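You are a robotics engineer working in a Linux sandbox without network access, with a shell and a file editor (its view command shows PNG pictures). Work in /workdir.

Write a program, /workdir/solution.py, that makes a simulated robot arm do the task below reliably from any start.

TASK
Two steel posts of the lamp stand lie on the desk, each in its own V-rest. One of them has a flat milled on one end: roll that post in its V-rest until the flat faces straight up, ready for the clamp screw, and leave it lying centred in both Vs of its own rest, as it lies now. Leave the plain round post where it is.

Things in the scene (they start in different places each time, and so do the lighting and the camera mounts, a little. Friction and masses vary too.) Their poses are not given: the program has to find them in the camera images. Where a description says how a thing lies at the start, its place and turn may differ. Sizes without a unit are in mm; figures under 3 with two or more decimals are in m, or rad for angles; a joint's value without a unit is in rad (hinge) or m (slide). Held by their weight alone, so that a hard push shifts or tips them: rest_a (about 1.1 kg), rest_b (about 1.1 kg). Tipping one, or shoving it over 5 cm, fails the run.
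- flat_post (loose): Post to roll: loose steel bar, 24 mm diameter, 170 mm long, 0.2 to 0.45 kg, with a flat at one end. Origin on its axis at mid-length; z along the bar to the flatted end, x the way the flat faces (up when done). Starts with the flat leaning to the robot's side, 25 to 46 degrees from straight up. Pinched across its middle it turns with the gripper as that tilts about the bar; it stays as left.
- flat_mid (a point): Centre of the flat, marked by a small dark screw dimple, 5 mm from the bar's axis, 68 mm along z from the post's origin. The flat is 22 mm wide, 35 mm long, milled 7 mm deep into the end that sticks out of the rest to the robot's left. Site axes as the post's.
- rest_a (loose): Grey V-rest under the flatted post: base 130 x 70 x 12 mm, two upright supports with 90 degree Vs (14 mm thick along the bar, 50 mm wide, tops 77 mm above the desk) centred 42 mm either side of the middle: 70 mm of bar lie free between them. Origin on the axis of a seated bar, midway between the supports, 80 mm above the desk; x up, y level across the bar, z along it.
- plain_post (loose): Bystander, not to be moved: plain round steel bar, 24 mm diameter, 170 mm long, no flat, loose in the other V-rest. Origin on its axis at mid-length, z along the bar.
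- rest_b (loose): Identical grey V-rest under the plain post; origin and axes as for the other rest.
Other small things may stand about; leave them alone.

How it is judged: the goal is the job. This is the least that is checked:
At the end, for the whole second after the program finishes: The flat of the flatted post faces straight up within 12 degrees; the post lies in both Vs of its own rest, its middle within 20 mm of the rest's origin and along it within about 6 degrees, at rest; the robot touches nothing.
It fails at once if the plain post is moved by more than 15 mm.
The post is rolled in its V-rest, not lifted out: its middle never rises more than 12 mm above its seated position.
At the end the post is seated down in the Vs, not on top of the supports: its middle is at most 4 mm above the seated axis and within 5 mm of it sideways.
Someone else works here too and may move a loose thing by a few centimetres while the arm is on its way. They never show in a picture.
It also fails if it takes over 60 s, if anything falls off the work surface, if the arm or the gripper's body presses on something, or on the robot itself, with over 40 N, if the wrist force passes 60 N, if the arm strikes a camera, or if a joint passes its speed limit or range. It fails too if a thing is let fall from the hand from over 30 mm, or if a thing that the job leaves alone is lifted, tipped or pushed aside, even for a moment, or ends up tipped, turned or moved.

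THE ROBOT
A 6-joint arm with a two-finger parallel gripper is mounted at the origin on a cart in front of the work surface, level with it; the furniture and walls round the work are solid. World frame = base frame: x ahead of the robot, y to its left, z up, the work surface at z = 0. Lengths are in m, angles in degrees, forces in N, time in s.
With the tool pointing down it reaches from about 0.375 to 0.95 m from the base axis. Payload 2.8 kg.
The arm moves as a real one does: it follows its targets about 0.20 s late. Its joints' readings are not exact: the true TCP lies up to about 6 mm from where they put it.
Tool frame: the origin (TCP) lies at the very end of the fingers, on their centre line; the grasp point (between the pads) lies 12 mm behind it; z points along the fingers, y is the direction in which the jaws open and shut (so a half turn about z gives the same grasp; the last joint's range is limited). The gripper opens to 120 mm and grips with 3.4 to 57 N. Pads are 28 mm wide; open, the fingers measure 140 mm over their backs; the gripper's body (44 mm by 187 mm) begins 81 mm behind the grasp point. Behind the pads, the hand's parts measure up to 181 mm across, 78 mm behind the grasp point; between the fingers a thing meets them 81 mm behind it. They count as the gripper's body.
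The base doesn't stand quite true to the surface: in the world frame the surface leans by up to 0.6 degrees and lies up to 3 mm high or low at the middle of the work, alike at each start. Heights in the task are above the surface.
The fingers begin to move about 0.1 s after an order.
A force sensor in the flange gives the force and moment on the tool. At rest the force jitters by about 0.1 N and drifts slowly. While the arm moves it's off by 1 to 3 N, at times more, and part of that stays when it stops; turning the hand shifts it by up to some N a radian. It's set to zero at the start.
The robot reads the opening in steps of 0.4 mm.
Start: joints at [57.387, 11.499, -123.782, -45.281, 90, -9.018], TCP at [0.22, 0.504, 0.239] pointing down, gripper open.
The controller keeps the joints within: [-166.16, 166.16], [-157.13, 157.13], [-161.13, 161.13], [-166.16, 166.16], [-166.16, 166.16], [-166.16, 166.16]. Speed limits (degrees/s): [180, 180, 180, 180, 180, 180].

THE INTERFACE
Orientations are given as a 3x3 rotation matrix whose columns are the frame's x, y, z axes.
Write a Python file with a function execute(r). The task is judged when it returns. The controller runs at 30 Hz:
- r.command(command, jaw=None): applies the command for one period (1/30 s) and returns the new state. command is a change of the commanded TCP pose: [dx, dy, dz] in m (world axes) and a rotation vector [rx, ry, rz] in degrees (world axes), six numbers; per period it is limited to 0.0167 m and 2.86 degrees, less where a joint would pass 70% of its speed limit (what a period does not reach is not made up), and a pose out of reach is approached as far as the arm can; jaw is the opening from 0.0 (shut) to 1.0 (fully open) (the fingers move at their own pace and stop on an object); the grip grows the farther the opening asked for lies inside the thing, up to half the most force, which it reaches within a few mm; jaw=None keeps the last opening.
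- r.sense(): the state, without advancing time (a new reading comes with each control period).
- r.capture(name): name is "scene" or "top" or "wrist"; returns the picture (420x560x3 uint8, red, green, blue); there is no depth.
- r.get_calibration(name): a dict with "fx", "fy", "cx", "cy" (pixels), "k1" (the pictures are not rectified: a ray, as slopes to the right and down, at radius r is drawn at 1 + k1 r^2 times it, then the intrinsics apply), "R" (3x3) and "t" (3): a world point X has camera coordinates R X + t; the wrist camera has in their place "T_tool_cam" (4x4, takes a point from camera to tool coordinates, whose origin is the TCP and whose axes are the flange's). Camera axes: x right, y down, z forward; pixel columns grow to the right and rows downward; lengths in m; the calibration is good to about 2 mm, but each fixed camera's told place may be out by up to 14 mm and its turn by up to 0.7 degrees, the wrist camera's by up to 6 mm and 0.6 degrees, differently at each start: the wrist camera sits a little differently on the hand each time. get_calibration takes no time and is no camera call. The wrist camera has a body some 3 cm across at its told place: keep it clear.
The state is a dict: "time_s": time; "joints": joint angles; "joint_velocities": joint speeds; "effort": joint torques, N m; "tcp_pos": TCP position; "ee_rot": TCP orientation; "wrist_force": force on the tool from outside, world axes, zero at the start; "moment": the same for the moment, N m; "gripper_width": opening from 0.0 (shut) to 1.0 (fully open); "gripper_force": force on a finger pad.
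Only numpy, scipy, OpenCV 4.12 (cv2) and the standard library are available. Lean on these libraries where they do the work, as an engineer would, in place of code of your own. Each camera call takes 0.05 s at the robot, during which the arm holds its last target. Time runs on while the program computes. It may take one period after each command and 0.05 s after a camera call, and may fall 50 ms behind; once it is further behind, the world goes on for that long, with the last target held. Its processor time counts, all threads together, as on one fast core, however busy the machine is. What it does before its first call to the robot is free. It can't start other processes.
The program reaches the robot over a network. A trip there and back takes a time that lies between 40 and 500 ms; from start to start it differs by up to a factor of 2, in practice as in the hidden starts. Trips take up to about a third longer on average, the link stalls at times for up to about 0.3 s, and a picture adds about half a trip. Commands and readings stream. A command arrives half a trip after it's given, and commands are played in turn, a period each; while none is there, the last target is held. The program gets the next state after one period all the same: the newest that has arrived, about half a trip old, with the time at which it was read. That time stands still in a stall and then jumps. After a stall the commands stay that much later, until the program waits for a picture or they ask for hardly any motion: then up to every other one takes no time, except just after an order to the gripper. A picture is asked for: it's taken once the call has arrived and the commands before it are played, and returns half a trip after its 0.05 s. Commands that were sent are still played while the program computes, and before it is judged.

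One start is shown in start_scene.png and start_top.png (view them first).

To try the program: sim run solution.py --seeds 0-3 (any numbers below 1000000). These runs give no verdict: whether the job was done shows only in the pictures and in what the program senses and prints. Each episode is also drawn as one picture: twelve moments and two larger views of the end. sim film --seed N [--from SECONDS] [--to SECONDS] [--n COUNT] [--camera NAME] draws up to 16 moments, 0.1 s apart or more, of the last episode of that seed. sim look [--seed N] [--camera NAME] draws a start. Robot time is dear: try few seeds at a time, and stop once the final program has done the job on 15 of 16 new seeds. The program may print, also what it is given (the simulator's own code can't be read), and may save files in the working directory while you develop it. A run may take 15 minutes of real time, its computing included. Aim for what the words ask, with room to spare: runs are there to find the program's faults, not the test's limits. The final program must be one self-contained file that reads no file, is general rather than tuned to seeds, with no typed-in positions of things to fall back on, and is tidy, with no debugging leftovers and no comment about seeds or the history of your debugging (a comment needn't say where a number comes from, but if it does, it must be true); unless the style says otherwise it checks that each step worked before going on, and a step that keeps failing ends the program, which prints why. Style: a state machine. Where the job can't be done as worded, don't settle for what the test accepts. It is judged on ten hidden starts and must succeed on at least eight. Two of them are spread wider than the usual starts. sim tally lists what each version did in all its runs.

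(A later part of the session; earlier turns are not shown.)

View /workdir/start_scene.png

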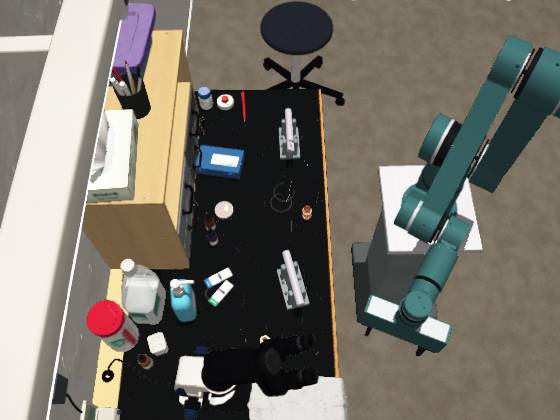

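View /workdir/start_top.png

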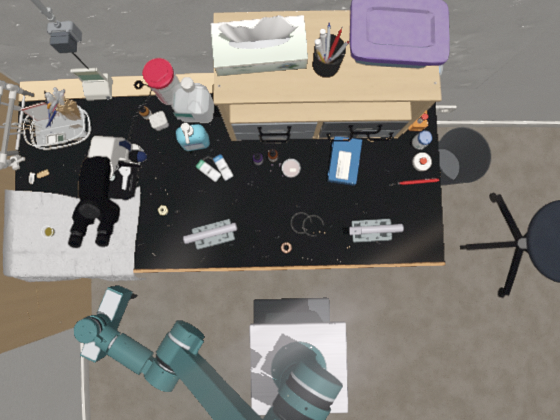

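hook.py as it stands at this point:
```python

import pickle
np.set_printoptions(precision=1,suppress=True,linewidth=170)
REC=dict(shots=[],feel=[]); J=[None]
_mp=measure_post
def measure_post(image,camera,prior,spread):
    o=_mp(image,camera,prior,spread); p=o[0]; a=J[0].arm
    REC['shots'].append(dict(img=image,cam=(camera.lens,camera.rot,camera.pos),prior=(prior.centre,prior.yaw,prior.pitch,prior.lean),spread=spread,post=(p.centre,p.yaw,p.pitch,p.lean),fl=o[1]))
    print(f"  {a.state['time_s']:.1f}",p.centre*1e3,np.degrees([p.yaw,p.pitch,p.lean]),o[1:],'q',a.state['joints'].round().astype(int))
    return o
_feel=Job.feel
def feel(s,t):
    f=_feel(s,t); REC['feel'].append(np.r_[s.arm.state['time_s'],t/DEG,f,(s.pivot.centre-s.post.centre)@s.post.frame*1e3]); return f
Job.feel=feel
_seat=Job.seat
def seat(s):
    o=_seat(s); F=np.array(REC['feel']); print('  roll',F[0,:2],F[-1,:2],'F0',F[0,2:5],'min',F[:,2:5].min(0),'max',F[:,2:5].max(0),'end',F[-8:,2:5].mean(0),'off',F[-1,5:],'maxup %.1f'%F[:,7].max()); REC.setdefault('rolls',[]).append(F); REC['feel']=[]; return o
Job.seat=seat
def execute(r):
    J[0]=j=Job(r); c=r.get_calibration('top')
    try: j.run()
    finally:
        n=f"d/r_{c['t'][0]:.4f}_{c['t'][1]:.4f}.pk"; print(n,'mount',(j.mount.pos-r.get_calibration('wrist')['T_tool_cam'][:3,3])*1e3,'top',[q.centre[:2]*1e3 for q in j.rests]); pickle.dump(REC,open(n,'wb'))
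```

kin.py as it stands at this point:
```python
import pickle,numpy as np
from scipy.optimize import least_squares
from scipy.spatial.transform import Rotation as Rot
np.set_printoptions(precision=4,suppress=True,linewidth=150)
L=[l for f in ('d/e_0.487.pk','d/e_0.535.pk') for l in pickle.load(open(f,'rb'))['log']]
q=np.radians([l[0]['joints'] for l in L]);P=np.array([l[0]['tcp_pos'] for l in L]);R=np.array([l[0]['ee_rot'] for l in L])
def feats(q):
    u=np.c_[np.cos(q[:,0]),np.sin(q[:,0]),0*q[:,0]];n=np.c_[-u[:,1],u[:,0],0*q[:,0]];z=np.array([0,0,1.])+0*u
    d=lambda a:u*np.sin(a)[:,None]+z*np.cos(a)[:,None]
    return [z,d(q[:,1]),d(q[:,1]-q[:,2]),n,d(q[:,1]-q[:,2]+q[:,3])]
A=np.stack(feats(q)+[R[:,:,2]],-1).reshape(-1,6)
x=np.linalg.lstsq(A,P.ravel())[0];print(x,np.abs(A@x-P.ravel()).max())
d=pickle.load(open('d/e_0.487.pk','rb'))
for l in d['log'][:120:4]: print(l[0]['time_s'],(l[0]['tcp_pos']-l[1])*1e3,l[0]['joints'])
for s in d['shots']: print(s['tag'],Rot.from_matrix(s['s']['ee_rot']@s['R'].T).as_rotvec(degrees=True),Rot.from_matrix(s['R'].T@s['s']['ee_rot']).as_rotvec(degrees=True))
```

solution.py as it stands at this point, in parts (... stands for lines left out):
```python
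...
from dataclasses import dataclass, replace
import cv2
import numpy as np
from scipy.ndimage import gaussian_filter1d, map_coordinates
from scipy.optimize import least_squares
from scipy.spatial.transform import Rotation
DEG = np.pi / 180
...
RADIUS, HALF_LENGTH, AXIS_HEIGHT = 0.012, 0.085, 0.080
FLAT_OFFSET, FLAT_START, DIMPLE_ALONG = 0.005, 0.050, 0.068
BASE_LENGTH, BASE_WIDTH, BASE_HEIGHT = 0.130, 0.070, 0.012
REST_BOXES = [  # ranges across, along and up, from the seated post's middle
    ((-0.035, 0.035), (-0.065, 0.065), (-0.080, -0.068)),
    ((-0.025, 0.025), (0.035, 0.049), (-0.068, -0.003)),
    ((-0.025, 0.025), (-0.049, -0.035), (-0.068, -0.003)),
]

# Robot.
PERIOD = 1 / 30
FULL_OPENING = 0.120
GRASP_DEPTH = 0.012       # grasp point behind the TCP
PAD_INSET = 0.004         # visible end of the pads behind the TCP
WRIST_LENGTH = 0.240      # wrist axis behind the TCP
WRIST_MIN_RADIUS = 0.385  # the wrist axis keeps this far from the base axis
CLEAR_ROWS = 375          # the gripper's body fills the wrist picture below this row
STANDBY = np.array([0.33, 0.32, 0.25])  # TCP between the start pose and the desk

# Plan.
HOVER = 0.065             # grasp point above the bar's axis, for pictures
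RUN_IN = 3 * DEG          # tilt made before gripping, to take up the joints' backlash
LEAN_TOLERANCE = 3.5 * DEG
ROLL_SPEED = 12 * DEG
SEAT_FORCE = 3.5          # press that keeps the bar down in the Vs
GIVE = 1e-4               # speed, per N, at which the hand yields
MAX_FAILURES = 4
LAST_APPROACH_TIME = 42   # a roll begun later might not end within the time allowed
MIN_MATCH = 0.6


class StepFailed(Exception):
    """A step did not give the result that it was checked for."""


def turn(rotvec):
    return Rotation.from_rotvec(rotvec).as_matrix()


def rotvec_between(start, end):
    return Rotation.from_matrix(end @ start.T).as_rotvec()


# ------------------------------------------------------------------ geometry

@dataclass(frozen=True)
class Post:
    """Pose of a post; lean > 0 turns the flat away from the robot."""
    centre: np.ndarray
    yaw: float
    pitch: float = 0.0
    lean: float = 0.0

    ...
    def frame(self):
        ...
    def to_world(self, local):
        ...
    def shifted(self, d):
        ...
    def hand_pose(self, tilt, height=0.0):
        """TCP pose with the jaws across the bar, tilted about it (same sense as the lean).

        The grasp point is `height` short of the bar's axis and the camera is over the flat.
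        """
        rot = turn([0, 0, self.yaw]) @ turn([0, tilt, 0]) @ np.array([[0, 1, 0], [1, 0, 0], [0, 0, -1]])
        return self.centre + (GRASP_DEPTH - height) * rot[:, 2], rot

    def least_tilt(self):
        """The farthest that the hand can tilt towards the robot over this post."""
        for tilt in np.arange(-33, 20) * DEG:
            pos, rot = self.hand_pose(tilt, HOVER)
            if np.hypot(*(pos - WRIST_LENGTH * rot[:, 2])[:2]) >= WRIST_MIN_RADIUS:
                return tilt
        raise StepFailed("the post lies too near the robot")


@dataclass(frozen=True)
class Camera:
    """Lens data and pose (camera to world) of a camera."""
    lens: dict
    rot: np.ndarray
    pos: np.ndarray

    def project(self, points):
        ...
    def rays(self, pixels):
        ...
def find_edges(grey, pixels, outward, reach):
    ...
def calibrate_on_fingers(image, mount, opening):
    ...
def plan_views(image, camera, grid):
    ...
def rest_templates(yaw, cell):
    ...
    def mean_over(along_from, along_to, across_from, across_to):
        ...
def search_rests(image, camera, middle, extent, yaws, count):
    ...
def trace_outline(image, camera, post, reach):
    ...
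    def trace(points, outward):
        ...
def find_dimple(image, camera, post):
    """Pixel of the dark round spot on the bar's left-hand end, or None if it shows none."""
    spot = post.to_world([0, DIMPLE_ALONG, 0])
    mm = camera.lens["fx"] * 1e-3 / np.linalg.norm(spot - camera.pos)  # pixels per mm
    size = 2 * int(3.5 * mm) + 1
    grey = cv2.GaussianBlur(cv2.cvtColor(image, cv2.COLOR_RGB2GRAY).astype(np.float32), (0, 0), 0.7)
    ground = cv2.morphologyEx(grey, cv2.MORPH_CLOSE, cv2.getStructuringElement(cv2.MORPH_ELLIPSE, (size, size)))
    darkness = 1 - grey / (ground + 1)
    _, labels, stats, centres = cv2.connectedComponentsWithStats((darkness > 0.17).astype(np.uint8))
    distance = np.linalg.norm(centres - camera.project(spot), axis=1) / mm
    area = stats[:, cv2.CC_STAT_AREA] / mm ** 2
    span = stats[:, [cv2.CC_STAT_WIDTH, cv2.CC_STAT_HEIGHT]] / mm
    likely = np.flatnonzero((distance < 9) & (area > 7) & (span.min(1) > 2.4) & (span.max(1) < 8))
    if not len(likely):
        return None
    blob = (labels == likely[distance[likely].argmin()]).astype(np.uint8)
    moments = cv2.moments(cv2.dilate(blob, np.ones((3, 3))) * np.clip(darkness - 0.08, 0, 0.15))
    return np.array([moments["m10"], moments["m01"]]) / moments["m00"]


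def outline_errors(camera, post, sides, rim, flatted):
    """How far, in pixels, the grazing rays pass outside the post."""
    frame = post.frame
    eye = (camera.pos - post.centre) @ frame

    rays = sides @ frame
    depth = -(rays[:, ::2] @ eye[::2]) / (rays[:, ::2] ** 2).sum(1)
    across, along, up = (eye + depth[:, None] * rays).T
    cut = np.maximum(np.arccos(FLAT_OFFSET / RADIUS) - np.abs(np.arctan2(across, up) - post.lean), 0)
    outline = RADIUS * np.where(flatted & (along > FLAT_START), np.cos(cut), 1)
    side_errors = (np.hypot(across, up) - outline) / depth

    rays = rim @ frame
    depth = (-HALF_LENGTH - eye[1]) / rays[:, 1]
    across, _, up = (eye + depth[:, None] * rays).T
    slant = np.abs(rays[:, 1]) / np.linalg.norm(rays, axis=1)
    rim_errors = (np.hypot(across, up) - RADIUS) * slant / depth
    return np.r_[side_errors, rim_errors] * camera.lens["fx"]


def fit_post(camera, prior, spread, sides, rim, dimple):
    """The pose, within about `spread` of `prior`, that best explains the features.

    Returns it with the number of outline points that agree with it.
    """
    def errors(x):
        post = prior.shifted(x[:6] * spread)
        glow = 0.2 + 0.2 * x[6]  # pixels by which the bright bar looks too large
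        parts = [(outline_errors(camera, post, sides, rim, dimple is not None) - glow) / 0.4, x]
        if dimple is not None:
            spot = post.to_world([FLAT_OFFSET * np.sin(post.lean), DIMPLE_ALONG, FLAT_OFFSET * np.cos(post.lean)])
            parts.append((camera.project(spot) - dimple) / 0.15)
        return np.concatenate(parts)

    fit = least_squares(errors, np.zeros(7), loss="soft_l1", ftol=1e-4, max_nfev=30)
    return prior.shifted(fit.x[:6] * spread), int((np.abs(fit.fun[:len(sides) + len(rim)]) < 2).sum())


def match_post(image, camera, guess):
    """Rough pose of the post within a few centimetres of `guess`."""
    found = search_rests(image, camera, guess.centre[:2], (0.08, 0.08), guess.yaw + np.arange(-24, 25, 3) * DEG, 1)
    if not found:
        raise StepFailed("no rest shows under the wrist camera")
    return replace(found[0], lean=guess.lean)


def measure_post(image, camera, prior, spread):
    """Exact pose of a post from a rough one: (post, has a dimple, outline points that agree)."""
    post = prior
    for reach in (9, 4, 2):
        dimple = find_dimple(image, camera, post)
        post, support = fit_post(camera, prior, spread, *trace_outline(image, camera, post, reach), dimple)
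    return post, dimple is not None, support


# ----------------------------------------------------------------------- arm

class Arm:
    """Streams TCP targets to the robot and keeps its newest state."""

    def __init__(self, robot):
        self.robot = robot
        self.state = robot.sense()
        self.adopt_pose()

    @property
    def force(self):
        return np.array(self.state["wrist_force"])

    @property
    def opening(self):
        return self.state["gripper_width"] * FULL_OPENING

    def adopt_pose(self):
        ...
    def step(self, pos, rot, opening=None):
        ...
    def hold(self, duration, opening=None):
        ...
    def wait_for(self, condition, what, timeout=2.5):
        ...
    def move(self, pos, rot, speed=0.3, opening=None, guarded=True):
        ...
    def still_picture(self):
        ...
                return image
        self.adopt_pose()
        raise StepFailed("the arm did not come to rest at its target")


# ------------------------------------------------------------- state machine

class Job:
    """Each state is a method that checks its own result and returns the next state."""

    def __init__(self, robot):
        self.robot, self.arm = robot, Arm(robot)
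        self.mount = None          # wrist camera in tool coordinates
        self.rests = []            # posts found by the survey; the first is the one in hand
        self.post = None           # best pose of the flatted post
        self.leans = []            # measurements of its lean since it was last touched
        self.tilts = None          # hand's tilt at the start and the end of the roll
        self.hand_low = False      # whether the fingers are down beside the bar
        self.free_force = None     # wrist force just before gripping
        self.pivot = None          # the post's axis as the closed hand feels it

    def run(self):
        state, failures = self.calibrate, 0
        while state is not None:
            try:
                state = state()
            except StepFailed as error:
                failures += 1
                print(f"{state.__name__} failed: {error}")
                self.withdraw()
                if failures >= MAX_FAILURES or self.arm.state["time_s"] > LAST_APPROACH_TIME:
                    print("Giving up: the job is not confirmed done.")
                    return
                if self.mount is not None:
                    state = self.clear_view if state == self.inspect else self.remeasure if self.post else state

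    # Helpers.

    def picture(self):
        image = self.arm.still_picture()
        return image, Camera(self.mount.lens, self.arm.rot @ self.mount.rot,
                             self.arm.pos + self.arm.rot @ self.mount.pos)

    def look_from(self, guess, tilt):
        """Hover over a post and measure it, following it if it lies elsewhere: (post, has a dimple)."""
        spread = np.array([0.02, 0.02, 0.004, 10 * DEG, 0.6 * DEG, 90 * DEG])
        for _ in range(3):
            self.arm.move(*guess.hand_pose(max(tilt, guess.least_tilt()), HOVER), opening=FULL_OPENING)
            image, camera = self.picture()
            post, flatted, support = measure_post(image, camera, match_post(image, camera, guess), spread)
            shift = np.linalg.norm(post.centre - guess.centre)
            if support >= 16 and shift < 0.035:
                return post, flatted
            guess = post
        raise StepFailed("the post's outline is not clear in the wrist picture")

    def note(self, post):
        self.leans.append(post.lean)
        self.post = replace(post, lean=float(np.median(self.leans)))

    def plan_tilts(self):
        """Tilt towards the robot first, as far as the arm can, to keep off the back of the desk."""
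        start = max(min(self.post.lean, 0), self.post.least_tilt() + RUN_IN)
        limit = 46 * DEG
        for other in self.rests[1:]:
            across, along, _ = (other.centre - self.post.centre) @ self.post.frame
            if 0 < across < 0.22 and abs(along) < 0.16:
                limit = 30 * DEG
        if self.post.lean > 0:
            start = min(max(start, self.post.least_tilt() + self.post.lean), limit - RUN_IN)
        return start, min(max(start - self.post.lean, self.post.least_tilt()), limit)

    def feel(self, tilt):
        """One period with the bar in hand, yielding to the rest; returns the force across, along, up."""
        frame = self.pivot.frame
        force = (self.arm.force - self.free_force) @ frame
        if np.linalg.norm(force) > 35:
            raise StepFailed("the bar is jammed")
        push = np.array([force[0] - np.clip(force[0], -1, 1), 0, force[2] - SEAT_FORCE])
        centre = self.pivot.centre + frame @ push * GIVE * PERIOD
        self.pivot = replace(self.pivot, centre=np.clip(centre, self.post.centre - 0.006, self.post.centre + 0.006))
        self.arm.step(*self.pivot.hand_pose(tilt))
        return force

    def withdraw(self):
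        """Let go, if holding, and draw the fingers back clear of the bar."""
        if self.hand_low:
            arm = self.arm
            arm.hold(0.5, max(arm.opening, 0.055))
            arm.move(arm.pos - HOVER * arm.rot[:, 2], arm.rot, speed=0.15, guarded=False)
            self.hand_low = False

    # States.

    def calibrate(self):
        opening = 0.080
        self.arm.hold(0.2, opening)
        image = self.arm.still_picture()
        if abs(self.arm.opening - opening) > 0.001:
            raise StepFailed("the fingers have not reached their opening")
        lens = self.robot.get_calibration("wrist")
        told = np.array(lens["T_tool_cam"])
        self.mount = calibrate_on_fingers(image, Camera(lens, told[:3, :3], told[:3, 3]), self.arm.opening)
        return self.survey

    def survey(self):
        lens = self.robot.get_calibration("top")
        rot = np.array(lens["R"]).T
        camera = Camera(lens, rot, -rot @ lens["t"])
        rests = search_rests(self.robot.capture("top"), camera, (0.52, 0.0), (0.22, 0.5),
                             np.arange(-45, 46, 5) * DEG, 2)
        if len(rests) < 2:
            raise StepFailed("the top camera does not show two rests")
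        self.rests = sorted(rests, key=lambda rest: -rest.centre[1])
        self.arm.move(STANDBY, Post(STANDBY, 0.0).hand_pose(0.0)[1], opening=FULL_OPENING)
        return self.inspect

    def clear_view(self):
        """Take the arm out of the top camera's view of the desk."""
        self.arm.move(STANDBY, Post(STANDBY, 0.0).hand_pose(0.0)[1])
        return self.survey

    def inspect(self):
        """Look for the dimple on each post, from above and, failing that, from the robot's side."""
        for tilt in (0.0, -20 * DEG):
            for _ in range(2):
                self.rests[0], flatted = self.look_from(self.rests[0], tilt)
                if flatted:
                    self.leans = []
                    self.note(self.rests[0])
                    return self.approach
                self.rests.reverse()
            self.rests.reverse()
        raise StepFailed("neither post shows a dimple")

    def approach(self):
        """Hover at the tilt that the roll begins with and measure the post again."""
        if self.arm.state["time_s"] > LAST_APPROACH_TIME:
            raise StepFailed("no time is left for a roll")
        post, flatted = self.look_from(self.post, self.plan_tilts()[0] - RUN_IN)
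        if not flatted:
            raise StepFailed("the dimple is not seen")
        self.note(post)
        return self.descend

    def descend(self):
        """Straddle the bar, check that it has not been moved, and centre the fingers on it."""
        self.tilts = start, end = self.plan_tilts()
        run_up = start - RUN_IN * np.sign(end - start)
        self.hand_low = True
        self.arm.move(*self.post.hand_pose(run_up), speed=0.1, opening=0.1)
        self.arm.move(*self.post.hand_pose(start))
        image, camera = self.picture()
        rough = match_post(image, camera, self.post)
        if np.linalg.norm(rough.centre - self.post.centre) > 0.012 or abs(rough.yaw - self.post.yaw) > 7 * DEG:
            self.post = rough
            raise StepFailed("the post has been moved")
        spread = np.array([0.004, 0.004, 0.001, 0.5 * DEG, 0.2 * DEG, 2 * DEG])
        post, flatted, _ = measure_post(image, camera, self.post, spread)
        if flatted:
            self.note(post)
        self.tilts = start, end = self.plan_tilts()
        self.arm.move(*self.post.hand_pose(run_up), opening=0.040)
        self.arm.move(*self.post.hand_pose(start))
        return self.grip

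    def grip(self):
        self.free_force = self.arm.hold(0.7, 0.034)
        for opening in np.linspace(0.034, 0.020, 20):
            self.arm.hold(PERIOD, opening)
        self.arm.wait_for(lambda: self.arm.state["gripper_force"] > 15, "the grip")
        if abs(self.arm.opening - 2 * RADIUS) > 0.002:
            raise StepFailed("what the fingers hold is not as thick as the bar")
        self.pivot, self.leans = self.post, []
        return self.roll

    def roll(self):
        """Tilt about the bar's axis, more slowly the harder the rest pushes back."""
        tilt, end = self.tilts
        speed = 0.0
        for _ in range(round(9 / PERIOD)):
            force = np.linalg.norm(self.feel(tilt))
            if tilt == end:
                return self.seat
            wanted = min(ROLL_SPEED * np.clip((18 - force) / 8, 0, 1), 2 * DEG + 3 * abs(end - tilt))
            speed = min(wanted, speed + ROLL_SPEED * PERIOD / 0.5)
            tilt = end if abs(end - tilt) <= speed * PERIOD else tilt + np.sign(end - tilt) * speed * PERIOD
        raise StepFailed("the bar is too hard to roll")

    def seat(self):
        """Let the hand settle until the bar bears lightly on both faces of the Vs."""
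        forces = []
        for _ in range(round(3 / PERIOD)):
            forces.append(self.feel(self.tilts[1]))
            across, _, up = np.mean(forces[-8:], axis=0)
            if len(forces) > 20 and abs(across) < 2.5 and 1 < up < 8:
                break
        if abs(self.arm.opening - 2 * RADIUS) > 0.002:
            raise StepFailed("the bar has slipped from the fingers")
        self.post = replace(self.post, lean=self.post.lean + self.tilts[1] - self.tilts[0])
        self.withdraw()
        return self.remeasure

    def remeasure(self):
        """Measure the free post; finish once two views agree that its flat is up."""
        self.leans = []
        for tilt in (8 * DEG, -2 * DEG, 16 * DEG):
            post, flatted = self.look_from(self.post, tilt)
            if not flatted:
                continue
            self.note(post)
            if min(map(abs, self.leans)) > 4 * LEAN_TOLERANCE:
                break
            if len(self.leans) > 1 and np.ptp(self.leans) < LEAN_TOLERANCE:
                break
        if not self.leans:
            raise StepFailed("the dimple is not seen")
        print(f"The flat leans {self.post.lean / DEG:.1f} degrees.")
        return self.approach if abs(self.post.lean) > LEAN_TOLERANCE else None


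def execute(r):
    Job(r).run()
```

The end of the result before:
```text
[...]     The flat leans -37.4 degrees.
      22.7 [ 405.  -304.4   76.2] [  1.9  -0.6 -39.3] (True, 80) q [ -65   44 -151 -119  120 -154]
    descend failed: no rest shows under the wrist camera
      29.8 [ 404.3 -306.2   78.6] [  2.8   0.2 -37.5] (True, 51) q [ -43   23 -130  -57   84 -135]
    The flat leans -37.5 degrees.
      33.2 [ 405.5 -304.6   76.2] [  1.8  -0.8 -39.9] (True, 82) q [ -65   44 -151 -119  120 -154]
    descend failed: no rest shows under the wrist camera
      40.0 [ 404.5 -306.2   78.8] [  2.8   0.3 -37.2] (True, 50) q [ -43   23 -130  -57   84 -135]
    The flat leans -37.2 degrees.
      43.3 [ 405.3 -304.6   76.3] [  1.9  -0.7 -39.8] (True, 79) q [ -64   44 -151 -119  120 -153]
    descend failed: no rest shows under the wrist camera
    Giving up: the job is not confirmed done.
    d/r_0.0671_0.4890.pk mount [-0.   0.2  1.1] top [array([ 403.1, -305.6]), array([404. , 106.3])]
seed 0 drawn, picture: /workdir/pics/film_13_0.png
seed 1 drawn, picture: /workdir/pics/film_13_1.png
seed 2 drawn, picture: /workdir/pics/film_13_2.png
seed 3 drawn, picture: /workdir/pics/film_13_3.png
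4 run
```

```bash
cd /workdir; cat > ov.py <<'E'
from solution import *
import pickle,sys
def draw(s):
    im=s['img'][...,::-1].copy(); cam=Camera(*s['cam']); p=Post(*s['post'])
    sd,rim=trace_outline(s['img'],cam,p,2)
    for u in cam.project(cam.pos+np.vstack([sd,rim])): cv2.circle(im,tuple(u.round().astype(int)),0,(0,0,255),-1)
    for u in cam.project(p.to_world([[0,-.085,0],[0,.085,0]])): cv2.circle(im,tuple(u.round().astype(int)),2,(0,255,0),-1)
    cv2.putText(im,'%.1f'%np.degrees(p.lean),(130,80),0,.6,(0,255,0),2)
    return cv2.resize(im[60:400,120:460],None,fx=1.3,fy=1.3,interpolation=cv2.INTER_CUBIC)
ims=[]
for a in sys.argv[1:]:
    f,_,idx=a.partition(':'); S=pickle.load(open(f,'rb'))['shots']
    ims+=[draw(S[int(i)]) for i in (idx.split(',') if idx else range(len(S)))]
while len(ims)%4: ims.append(ims[0]*0)
cv2.imwrite('m.png',np.vstack([np.hstack(ims[i:i+4]) for i in range(0,len(ims),4)]))
E
python3 ov.py d/r_0.0880_0.4995.pk d/r_0.0671_0.4890.pk:1,2,3 d/r_0.0847_0.4685.pk:4,5; sim film --seed 3 --from 13 --to 16 --n 4 --camera wrist
```

View /workdir/m.png

```text
picture: /workdir/pics/part_0_3.png
```

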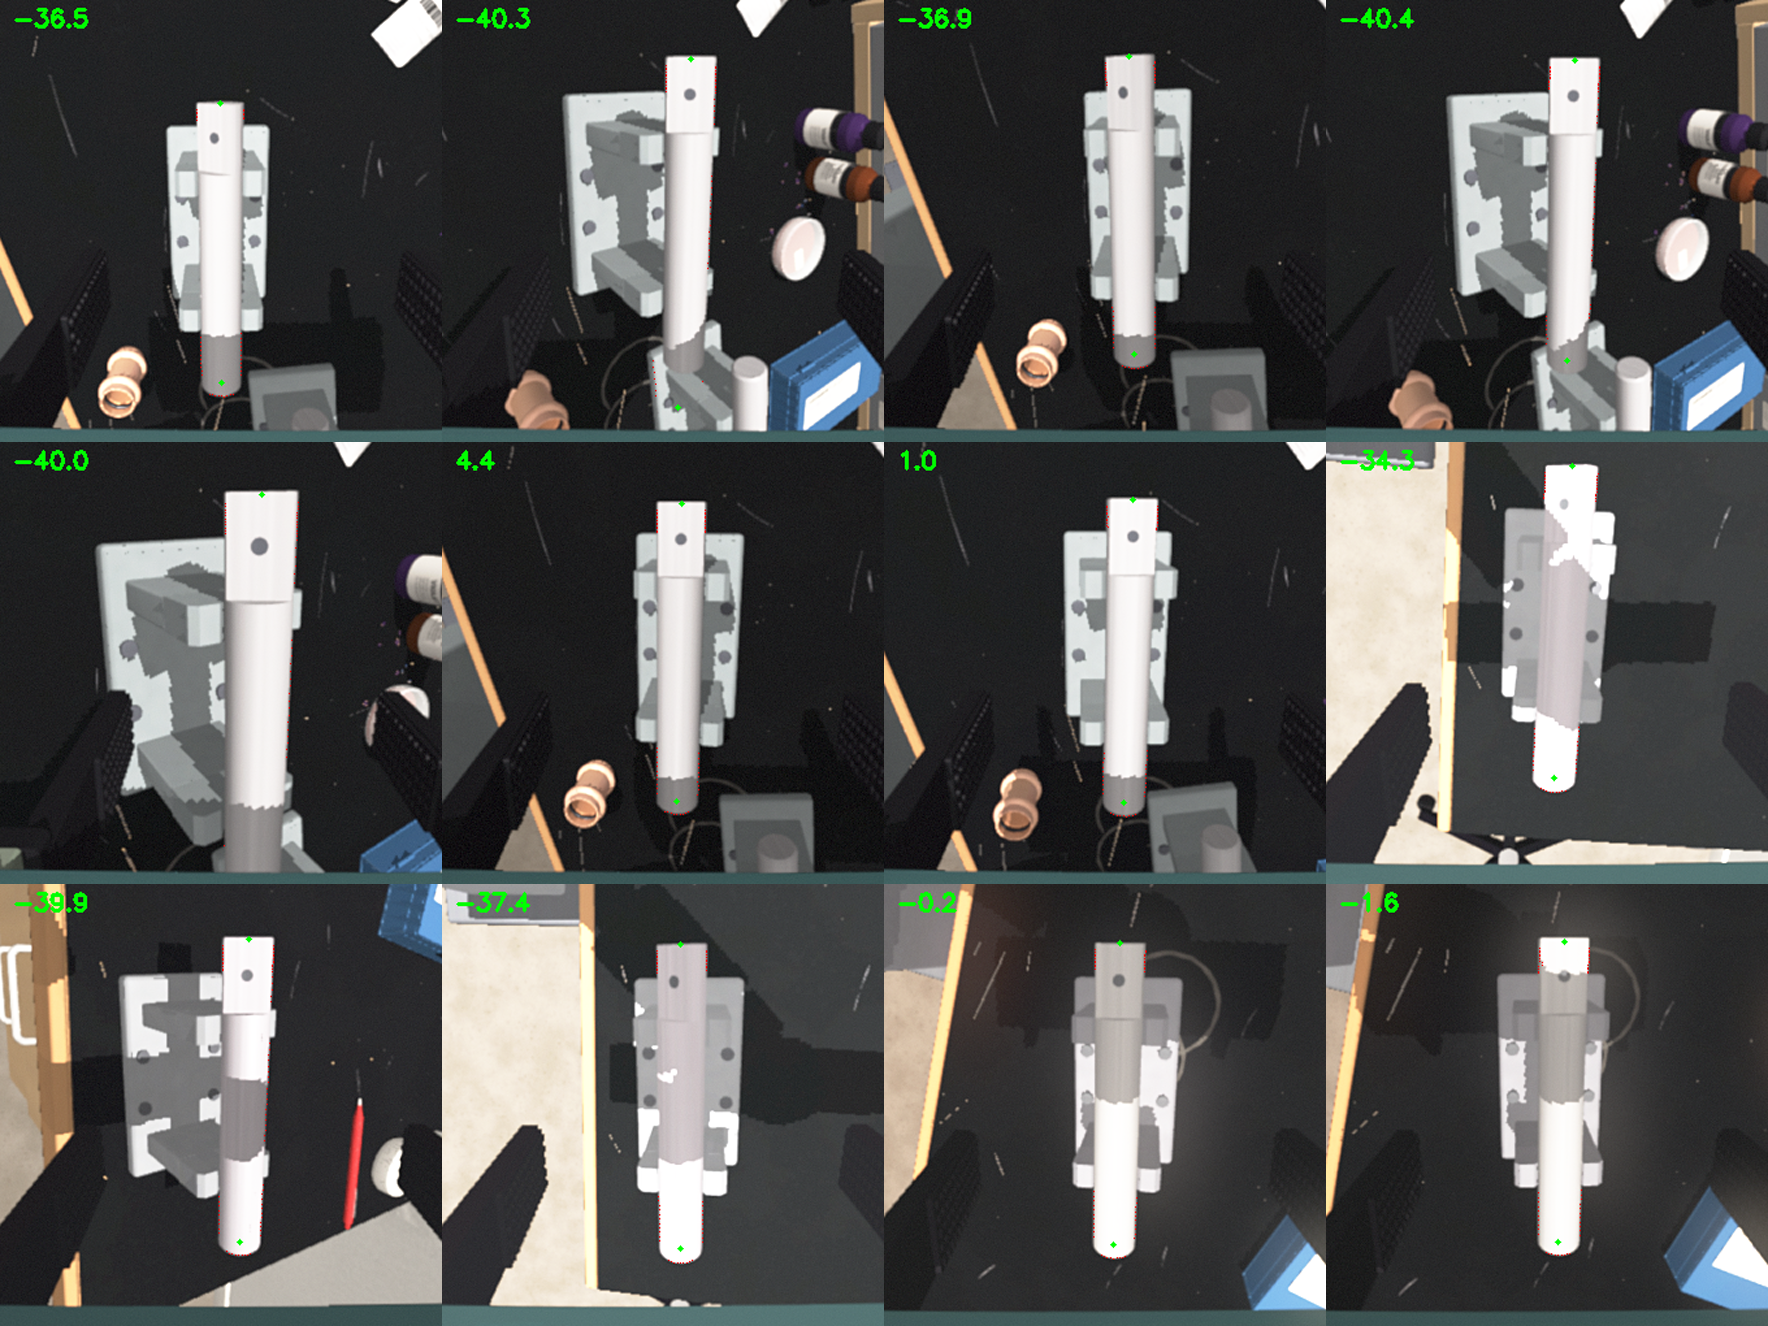

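```bash
cd /workdir; python3 - <<'E'
s=open('solution.py').read()
def sub(a,b,new):
    global s
    i=s.index(a); j=s.index(b,i) if b else len(s); s=s[:i]+new+s[j:]
sub("WRIST_LENGTH =","class StepFailed",'''WRIST_LENGTH = 0.240      # wrist centre behind the TCP
WRIST_OFFSET = 0.086      # wrist centre to the left of the arm's plane
BODY_DEPTH, BODY_HALF_WIDTH = 0.160, 0.094  # upper corners of the gripper's body, from the TCP
CLEAR_ROWS = 375          # the gripper's body fills the wrist picture below this row

# Room that the arm keeps to.
WRIST_MIN_RADIUS = 0.385
LAST_JOINT_LIMIT = 159 * DEG
HAND_MAX_X = 0.72
STANDBY = np.array([0.33, 0.32, 0.25])  # TCP between the start pose and the desk

# Plan.
HOVER = 0.065             # grasp point short of the bar's axis, for pictures
STRADDLE = 0.060          # opening with which the fingers pass the bar
RUN_IN = 3 * DEG          # tilt made before gripping, to take up the joints' backlash
ROLL_SPEED = 12 * DEG
SEAT_FORCE = 3.5          # press that keeps the bar down in the Vs
GIVE = 1.5e-4             # speed, per N, at which the hand yields
LEAN_TOLERANCE = 4.5 * DEG
CENTRE_TOLERANCE = 0.010
MAX_FAILURES = 5
LAST_APPROACH_TIME, LAST_STEP_TIME = 40, 54

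# Vision.
MIN_MATCH, MIN_OUTLINE_POINTS = 0.6, 12
# How far a fit may be expected to move a post: x, y, z, yaw, pitch, lean.
ROUGH = np.array([0.010, 0.010, 0.003, 3 * DEG, 0.3 * DEG, 90 * DEG])
KNOWN = np.array([0.004, 0.004, 0.001, 0.5 * DEG, 0.2 * DEG, 30 * DEG])


''')
sub("    def least_tilt","@dataclass(frozen=True)\nclass Camera",'''    def tilt_range(self):
        """The least and the greatest tilt for which the arm has room at this post."""
        tilts = [tilt for tilt in np.arange(-33, 47) * DEG
                 if all(has_room(*self.hand_pose(tilt, height)) for height in (0, HOVER))]
        if not tilts:
            raise StepFailed("the post lies outside the arm's room")
        return tilts[0], tilts[-1]


def has_room(pos, rot):
    """Whether a TCP pose keeps off the arm's base, its last joint's stop and the back of the desk."""
    wrist = pos - WRIST_LENGTH * rot[:, 2]
    radius = np.hypot(*wrist[:2])
    if radius < WRIST_MIN_RADIUS:
        return False
    heading = np.arctan2(wrist[1], wrist[0]) - np.arcsin(WRIST_OFFSET / radius)
    fifth_axis = np.cross(rot[:, 2], [-np.sin(heading), np.cos(heading), 0])
    last_joint = np.arctan2(fifth_axis @ rot[:, 1], fifth_axis @ rot[:, 0])
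    front = max(pos[0] - BODY_DEPTH * rot[0, 2] + BODY_HALF_WIDTH * abs(rot[0, 1]), wrist[0] + 0.06)
    return abs(last_joint) < LAST_JOINT_LIMIT and front < HAND_MAX_X


''')
sub("    _, labels, stats, centres","def outline_errors",'''    for level in (0.17, 0.10, 0.06):  # bright light washes the spot out
        _, labels, stats, centres = cv2.connectedComponentsWithStats((darkness > level).astype(np.uint8))
        distance = np.linalg.norm(centres - camera.project(spot), axis=1) / mm
        width, height, area = stats[:, 2] / mm, stats[:, 3] / mm, stats[:, 4] / mm ** 2
        likely = np.flatnonzero((distance < 9) & (width > 2.4) & (height > 4) & (np.maximum(width, height) < 7.5)
                                & (area > 0.6 * width * height))
        if len(likely):
            blob = (labels == likely[distance[likely].argmin()]).astype(np.uint8)
            moments = cv2.moments(cv2.dilate(blob, np.ones((3, 3))) * np.clip(darkness - level / 2, 0, level))
            return np.array([moments["m10"], moments["m01"]]) / moments["m00"]
    return None


''')
sub("def outline_errors","def match_post",'''def outline_errors(camera, post, sides, rim, flatted):
    """How far, in pixels, the grazing rays pass outside the post, and where along it."""
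    frame = post.frame
    eye = (camera.pos - post.centre) @ frame

    rays = sides @ frame
    depth = -(rays[:, ::2] @ eye[::2]) / (rays[:, ::2] ** 2).sum(1)
    across, along, up = (eye + depth[:, None] * rays).T
    cut = np.maximum(np.arccos(FLAT_OFFSET / RADIUS) - np.abs(np.arctan2(across, up) - post.lean), 0)
    outline = RADIUS * np.where(flatted & (along > FLAT_START), np.cos(cut), 1)
    side_errors = (np.hypot(across, up) - outline) / depth

    rays = rim @ frame
    depth = (-HALF_LENGTH - eye[1]) / rays[:, 1]
    across, _, up = (eye + depth[:, None] * rays).T
    slant = np.abs(rays[:, 1]) / np.linalg.norm(rays, axis=1)
    rim_errors = (np.hypot(across, up) - RADIUS) * slant / depth
    return np.r_[side_errors, rim_errors] * camera.lens["fx"], np.r_[along, np.full(len(rim), -HALF_LENGTH)]


def fit_post(camera, prior, spread, sides, rim, dimple):
    """The pose, within about `spread` of `prior`, that best explains the features.

    Returns it with the number of outline points that agree with it.
    """
    def errors(x):
        post = prior.shifted(x[:6] * spread)
        gaps, along = outline_errors(camera, post, sides, rim, dimple is not None)
        glow = 0.2 + 0.3 * np.where(along > FLAT_START, x[6], x[7])  # the bright bar looks too large
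        misses = (gaps - glow) / 0.4
        parts = [np.sign(misses) * np.sqrt(np.log1p(misses ** 2)), x]  # Cauchy loss on the outline only
        if dimple is not None:
            spot = post.to_world([FLAT_OFFSET * np.sin(post.lean), DIMPLE_ALONG, FLAT_OFFSET * np.cos(post.lean)])
            parts.append((camera.project(spot) - dimple) / [0.15, 0.5])
        return np.concatenate(parts)

    fit = least_squares(errors, np.zeros(8), ftol=1e-4, max_nfev=40)
    return prior.shifted(fit.x[:6] * spread), int((np.abs(fit.fun[:len(sides) + len(rim)]) < 1.3).sum())


''')
sub("def match_post","# ----------------------------------------------------------------------- arm",'''def match_post(image, camera, guess):
    """Rough pose of the post within a few centimetres of `guess`, in a picture from above."""
    found = search_rests(image, camera, guess.centre[:2], (0.08, 0.08), guess.yaw + np.arange(-24, 25, 2) * DEG, 1)
    if not found:
        raise StepFailed("no rest shows under the wrist camera")
    return replace(found[0], lean=guess.lean)


def measure_post(image, camera, prior, spread):
    """Exact pose of a post near `prior`: (post, whether it shows a dimple), or (None, False)."""
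    post = prior
    for reach in (10, 4, 2):
        dimple = find_dimple(image, camera, post)
        post, support = fit_post(camera, prior, spread, *trace_outline(image, camera, post, reach), dimple)
    if support < MIN_OUTLINE_POINTS or np.linalg.norm(post.centre - prior.centre) > 0.010:
        return None, False
    return post, dimple is not None


def offset_in_rest(image, camera, post):
    """How far the post lies to the left of its rest's middle, from the base's end; None if unclear."""
    across = np.r_[np.linspace(-0.030, -0.018, 7), np.linspace(0.018, 0.030, 7)]
    points = post.to_world([[a, BASE_LENGTH / 2, BASE_HEIGHT - AXIS_HEIGHT] for a in across])
    pixels = camera.project(points)
    per_metre = (camera.project(points + 1e-3 * post.frame[:, 1]) - pixels) * 1e3
    edges, clear = find_edges(np.log1p(image.min(2).astype(np.float32)) * 60 - 150, pixels, per_metre, 18)
    offsets = ((pixels - edges) * per_metre).sum(1) / (per_metre ** 2).sum(1)
    return float(np.median(offsets[clear])) if clear.sum() >= 4 else None


''')
sub("class Job:",None,'''class Job:
    """Each state is a method that checks its own result and returns the next state."""

    def __init__(self, robot):
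        self.robot, self.arm = robot, Arm(robot)
        self.failures = 0
        self.mount = None       # wrist camera in tool coordinates
        self.post = None        # the post being looked at or worked on
        self.other = None       # the other post
        self.leans = []         # measurements of the lean since the post was last touched
        self.tilts = None       # the hand's tilt at the start and at the end of the roll
        self.hand_low = False   # whether the fingers are down beside the bar
        self.free_force = None  # wrist force just before gripping
        self.pivot = None       # the post's axis as the closed hand feels it

    def run(self):
        recovery = {self.calibrate: self.calibrate, self.survey: self.survey, self.inspect: self.clear_view,
                    self.clear_view: self.clear_view}
        state = self.calibrate
        while state is not None:
            try:
                state = state()
            except StepFailed as error:
                self.failures += 1
                print(f"{state.__name__} failed: {error}")
                self.withdraw()
                if self.failures >= MAX_FAILURES or self.arm.state["time_s"] > LAST_APPROACH_TIME:
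                    print("Stopping: the job is not confirmed done.")
                    return
                state = recovery.get(state, self.inspect)

    # Helpers.

    def check_time(self, limit):
        if self.arm.state["time_s"] > limit:
            raise StepFailed("there is no time left")

    def picture(self):
        image = self.arm.still_picture()
        return image, Camera(self.mount.lens, self.arm.rot @ self.mount.rot,
                             self.arm.pos + self.arm.rot @ self.mount.pos)

    def picture_from(self, tilt):
        """Hover over the post, as near to this tilt as there is room for, and take a picture."""
        self.check_time(LAST_STEP_TIME)
        self.arm.move(*self.post.hand_pose(np.clip(tilt, *self.post.tilt_range()), HOVER), opening=FULL_OPENING)
        return self.picture()

    def find_post(self, tilt):
        """Find the post from above, following it if it lies elsewhere; returns whether it has a dimple."""
        for _ in range(3):
            image, camera = self.picture_from(tilt)
            rough = match_post(image, camera, self.post)
            post, flatted = measure_post(image, camera, rough, ROUGH)
            in_view = np.linalg.norm(rough.centre - self.post.centre) < 0.04
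            self.post = post or rough
            if post and in_view:
                return flatted
        raise StepFailed("the post's outline is not clear in the wrist picture")

    def remeasure(self, image, camera):
        """Refine the flatted post's pose and lean; returns whether it was seen where expected."""
        post, flatted = measure_post(image, camera, self.post, KNOWN)
        if flatted:
            self.leans.append(post.lean)
            self.post = replace(post, lean=float(np.median(self.leans)))
        return flatted

    def plan_tilts(self):
        """Tilts before and after the roll: as even about upright as there is room for."""
        least, most = self.post.tilt_range()
        across, along, _ = (self.other.centre - self.post.centre) @ self.post.frame
        if 0 < across < 0.22 and abs(along) < 0.16:
            most = min(most, 30 * DEG)  # keeps the gripper's body above the other post
        amount = -self.post.lean
        if amount > 0:
            start = max(min(-amount / 2, most - amount), least + RUN_IN)
        else:
            start = min(max(-amount / 2, least - amount), most - RUN_IN)
        return start, float(np.clip(start + amount, least, most))

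    def run_up(self):
        """The tilt from which the open hand runs in to the start of the roll."""
        return self.tilts[0] + RUN_IN * np.sign(self.post.lean)

    def feel(self, tilt):
        """One period with the bar in hand, yielding to the rest; returns the force across, along, up."""
        self.check_time(LAST_STEP_TIME + 2)
        frame = self.pivot.frame
        force = (self.arm.force - self.free_force) @ frame
        if np.linalg.norm(force) > 35:
            raise StepFailed("the bar is jammed")
        push = np.array([force[0] - np.clip(force[0], -1, 1), 0, force[2] - SEAT_FORCE])
        centre = self.pivot.centre + frame @ push * GIVE * PERIOD
        self.pivot = replace(self.pivot, centre=np.clip(centre, self.post.centre - 0.006, self.post.centre + 0.006))
        self.arm.step(*self.pivot.hand_pose(tilt))
        return force

    def check_hold(self):
        if abs(self.arm.opening - 2 * RADIUS) > 0.002:
            raise StepFailed("the fingers are not closed on the bar")

    def withdraw(self):
        """Let go, if holding, and draw the fingers back clear of the bar."""
        if self.hand_low:
            arm = self.arm
            arm.hold(0.5, 0.045)
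            arm.move(arm.pos - HOVER * arm.rot[:, 2], arm.rot, speed=0.15, guarded=False)
            self.hand_low = False

    # States.

    def calibrate(self):
        """Find the wrist camera's true place; a retry puts the fingers against another background."""
        opening = (0.080, 0.060, 0.095)[self.failures % 3]
        self.arm.hold(0.2, opening)
        image = self.arm.still_picture()
        if abs(self.arm.opening - opening) > 0.001:
            raise StepFailed("the fingers have not reached their opening")
        lens = self.robot.get_calibration("wrist")
        told = np.array(lens["T_tool_cam"])
        self.mount = calibrate_on_fingers(image, Camera(lens, told[:3, :3], told[:3, 3]), self.arm.opening)
        return self.survey

    def survey(self):
        """Find both rests with the top camera."""
        lens = self.robot.get_calibration("top")
        rot = np.array(lens["R"]).T
        camera = Camera(lens, rot, -rot @ lens["t"])
        posts = search_rests(self.robot.capture("top"), camera, (0.52, 0.0), (0.22, 0.5),
                             np.arange(-45, 46, 5) * DEG, 2)
        if len(posts) < 2:
            raise StepFailed("the top camera does not show two rests")
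        self.post, self.other = sorted(posts, key=lambda post: -post.centre[1])
        self.arm.move(STANDBY, UPRIGHT, opening=FULL_OPENING)
        return self.inspect

    def clear_view(self):
        """Take the arm out of the top camera's view of the desk."""
        self.arm.move(STANDBY, UPRIGHT)
        return self.survey

    def inspect(self):
        """Look for the dimple on each post in turn; a second round looks from a little nearer the robot."""
        for tilt in (0, 0, -10 * DEG, -10 * DEG):
            if self.find_post(tilt):
                self.leans = [self.post.lean]
                return self.approach if abs(self.post.lean) > LEAN_TOLERANCE else self.verify
            self.post, self.other = self.other, self.post
        raise StepFailed("neither post shows a dimple")

    def approach(self):
        """Hover at the tilt that the roll begins with and measure the post again."""
        self.check_time(LAST_APPROACH_TIME)
        self.tilts = self.plan_tilts()
        if not self.remeasure(*self.picture_from(self.run_up())):
            raise StepFailed("the flatted post is not where it was")
        return self.descend

    def descend(self):
        """Straddle the bar, check that it has not been moved, and centre the fingers on it."""
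        self.tilts = self.plan_tilts()
        self.hand_low = True
        self.arm.move(*self.post.hand_pose(self.run_up()), speed=0.1, opening=STRADDLE)
        self.arm.move(*self.post.hand_pose(self.tilts[0]))
        if not self.remeasure(*self.picture()):
            raise StepFailed("the flatted post is not between the fingers")
        self.tilts = self.plan_tilts()
        self.arm.move(*self.post.hand_pose(self.run_up()), opening=0.040)
        self.arm.move(*self.post.hand_pose(self.tilts[0]))
        return self.grip

    def grip(self):
        """Close gently on the bar."""
        self.free_force = self.arm.hold(0.8, 0.034)
        for opening in np.linspace(0.034, 0.020, 20):
            self.arm.hold(PERIOD, opening)
        self.arm.wait_for(lambda: self.arm.state["gripper_force"] > 15, "the grip")
        self.check_hold()
        self.pivot = self.post
        return self.roll

    def roll(self):
        """Tilt about the bar's axis, more slowly the harder the rest pushes back."""
        tilt, end = self.tilts
        speed = 0.0
        for _ in range(round(9 / PERIOD)):
            force = np.linalg.norm(self.feel(tilt))
            if tilt == end:
                return self.seat
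            wanted = min(ROLL_SPEED * np.clip((18 - force) / 8, 0, 1), 2 * DEG + 3 * abs(end - tilt))
            speed = min(wanted, speed + ROLL_SPEED * PERIOD / 0.5)
            tilt = end if abs(end - tilt) <= speed * PERIOD else tilt + np.sign(end - tilt) * speed * PERIOD
        raise StepFailed("the bar is too hard to roll")

    def seat(self):
        """Let the hand settle until the bar bears lightly on the Vs, then let go."""
        forces = []
        for _ in range(round(3 / PERIOD)):
            forces.append(self.feel(self.tilts[1]))
            across, _, up = np.mean(forces[-8:], axis=0)
            if len(forces) > 20 and abs(across) < 2.5 and 1 < up < 8:
                break
        if up < -1:
            raise StepFailed("the bar does not bear on the Vs")
        self.check_hold()
        self.post = replace(self.post, lean=self.post.lean + self.tilts[1] - self.tilts[0])
        self.leans = []
        self.withdraw()
        return self.verify

    def verify(self):
        """Measure the free post until two views agree; roll again if its flat is not up."""
        offsets = []
        for tilt in (6 * DEG, -2 * DEG, 12 * DEG):
            image, camera = self.picture_from(tilt)
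            if not self.remeasure(image, camera):
                continue
            if min(np.abs(self.leans)) > 2 * LEAN_TOLERANCE:
                break
            offsets.append(offset_in_rest(image, camera, self.post))
            if len(self.leans) > 1 and np.ptp(self.leans) < LEAN_TOLERANCE:
                break
        if not self.leans:
            raise StepFailed("the flatted post is not where it was left")
        if abs(self.post.lean) > LEAN_TOLERANCE:
            print(f"The flat still leans {self.post.lean / DEG:.1f} degrees.")
            return self.approach
        offset = min((abs(o) for o in offsets if o is not None), default=np.inf)
        if offset > CENTRE_TOLERANCE:
            raise StepFailed("the post is not seen to be centred in its rest")
        print(f"Done: the flat leans {self.post.lean / DEG:.1f} degrees, the post is {offset * 1e3:.1f} mm off centre.")
        return None


def execute(r):
    Job(r).run()
''')
s=s.replace("@ np.array([[0, 1, 0], [1, 0, 0], [0, 0, -1]])","@ UPRIGHT")
s=s.replace("FULL_OPENING = 0.120\n","FULL_OPENING = 0.120\nUPRIGHT = np.array([[0.0, 1, 0], [1, 0, 0], [0, 0, -1]])  # fingers down, camera to the left\n")
s=s.replace("find_edges(np.log1p(image.min(2).astype(np.float32)) * 60 - 150, pixels","find_edges(image.min(2).astype(np.float32), pixels")
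open('solution.py','w').write(s)
h=open('hook.py').read()
h=h.replace("p=o[0]; a","p=o[0] or prior; a").replace("o[1:],'q'","o[0] is not None,o[1],'q'").replace("[q.centre[:2]*1e3 for q in j.rests]","REC['top']")
h=h.replace("_feel=Job.feel","""_sr=search_rests
def search_rests(*a):
    o=_sr(*a)
    if a[-1]==2: REC['top']=[np.r_[q.centre[:2]*1e3,q.yaw/DEG] for q in o]; REC['topimg']=a[0]
    else: REC.setdefault('match',[]).append((a[0],(a[1].lens,a[1].rot,a[1].pos))+a[2:])
    return o
_step=Arm.step
def step(s,*a):
    _step(s,*a); REC.setdefault('log',[]).append(s.state)
    if s.state['gripper_force']>.4 and REC.get('g',0)<=.4: print('  touch at %.1f'%(s.opening*1e3))
    REC['g']=s.state['gripper_force']
Arm.step=step
_feel=Job.feel""")
open('hook.py','w').write(h)
E
cat > t5.py <<'E'
from solution import *
import solution,pickle,glob,sys
np.set_printoptions(precision=1,suppress=True,linewidth=150)
for f in sorted(glob.glob('d/r_*')):
    print(f); prev=None
    for s in pickle.load(open(f,'rb'))['shots']:
        cam=Camera(*s['cam']); tilt=np.degrees(np.arcsin(-cam.rot[2,0]))
        if prev is None or not fl: prior,sp=match_post(s['img'],cam,Post(*s['prior'])),ROUGH
        else: prior,sp=replace(prev,lean=s['post'][3]),KNOWN
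        p,fl=measure_post(s['img'],cam,prior,sp); prev=p
        print(' %5.1f'%tilt,p and (p.centre*1e3,np.degrees([p.yaw,p.pitch,p.lean]),np.array((offset_in_rest(s['img'],cam,p) or np.nan)*1e3)),fl)
for x,y,yaw in [(.405,-.305,2),(.4,-.35,25),(.4,0,0),(.38,0,0),(.56,0,0),(.6,0,15),(.4,.3,-20),(.56,-.3,17)]:
    print(x,y,yaw,np.degrees(Post(np.array([x,y,.08]),yaw*DEG).tilt_range()))
for l in pickle.load(open('d/e_0.487.pk','rb'))['shots'][8:12]:
    pos,rot=l['s']['tcp_pos'],l['s']['ee_rot']; w=pos-.24*rot[:,2]; h=np.arctan2(w[1],w[0])-np.arcsin(.086/np.hypot(*w[:2])); k=np.cross(rot[:,2],[-np.sin(h),np.cos(h),0]); print(np.degrees(np.arctan2(k@rot[:,1],k@rot[:,0])),l['s']['joints'][5])
E
python3 t5.py
```

```text
d/r_0.0671_0.4890.pk
  -0.1 (array([404. , 106.6,  78.3]), array([ 2.6, -0. ,  0. ]), array(0.7)) False
   0.0 (array([ 403.2, -305.6,   77.7]), array([  2.8,   0.1, -34.6]), array(-0.)) True
 -33.0 (array([ 404.6, -304.5,   77.7]), array([  2.5,   0.1, -39.8]), array(-0.4)) True
   8.0 (array([ 404. , -306.1,   78.1]), array([  2.8,   0.1, -37.4]), array(-0.5)) True
 -33.0 (array([ 404.2, -304.2,   77.3]), array([  2.4,   0.1, -39.2]), array(-0.2)) True
   8.0 (array([ 404.3, -306.3,   78.2]), array([  2.8,   0.1, -37.5]), array(-0.6)) True
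 -33.0 (array([ 404.4, -304.4,   77.5]), array([  2.4,   0.1, -39.6]), array(-0.3)) True
   8.0 (array([ 404.5, -306.3,   78.4]), array([  2.8,   0.1, -37.4]), array(-0.5)) True
 -33.0 (array([ 404.3, -304.4,   77.5]), array([  2.4,   0.1, -39.5]), array(-0.2)) True
d/r_0.0840_0.5138.pk
  -0.1 (array([477.1,  38.2,  77.8]), array([-16.5,   0.1, -27.3]), array(-0.2)) True
 -20.0 (array([476.2,  38.7,  78.6]), array([-16.5,   0. , -29.2]), array(-0.2)) True
 -17.0 (array([478.2,  38.5,  78.9]), array([-16.5,  -0. , -29.7]), array(-0.1)) True
   8.0 (array([477.4,  38.6,  77.6]), array([-16.4,   0. ,   2.3]), array(-0.6)) True
  -2.0 (array([477.4,  37.9,  77.4]), array([-16.6,   0.1,   0.2]), array(-0.5)) True
d/r_0.0847_0.4685.pk
  -0.1 (array([541.7, 228.9,  77.7]), array([-14.5,   0. ,   0. ]), array(-0.5)) False
  -0.0 (array([467.2, -76.4,  77.5]), array([ 15.6,   0.1, -40.3]), array(-1.)) True
 -19.0 (array([467.5, -75. ,  76.7]), array([ 15.5,   0.1, -41.1]), array(-0.6)) True
 -16.0 (array([468.7, -75.2,  77.7]), array([ 15.6,   0.1, -39.3]), array(-0.4)) True
   8.0 (array([468.3, -76.3,  77.4]), array([15.4,  0.1, -0.1]), array(-0.1)) True
  -2.0 (array([468.9, -75.9,  75.8]), array([15.4,  0.2, -1.6]), array(-0.7)) True
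d/r_0.0880_0.4995.pk
  -0.1 (array([501.1, 129.8,  77.2]), array([-14.3,   0.1, -36.3]), array(-0.6)) True
 -33.0 (array([502.6, 129.2,  77.3]), array([-14.4,   0.1, -40.3]), array(-0.3)) True
   8.0 (array([501.5, 130. ,  77.6]), array([-14.3,   0.1, -37.1]), array(-0.2)) True
 -33.0 (array([502.5, 129.1,  77.5]), array([-14.4,   0. , -40.3]), array(-0.4)) True
 -30.0 (array([502.3, 129.6,  77.8]), array([-14.4,   0. , -40.1]), array(-0.6)) True
   8.0 (array([498.2, 128.8,  77.4]), array([-14.9,  -0. ,   4.5]), array(-1.7)) True
  -2.0 (array([497.9, 128.5,  76.9]), array([-15.1,  -0. ,   1.2]), array(-1.6)) True
0.405 -0.305 2 [-33.  46.]
0.4 -0.35 25 [15. 46.]
0.4 0 0 [-2. 46.]
0.38 0 0 [ 2. 46.]
0.56 0 0 [-33.  19.]
0.6 0 15 [-33.   8.]
0.4 0.3 -20 [-33.  46.]
0.56 -0.3 17 [-33.  20.]
131.61600224161327 -131.6405858497128
131.61592508623653 -131.64049029501953
138.1558690011707 -138.18719395048282
125.86847510831764 -125.88924402193129
```

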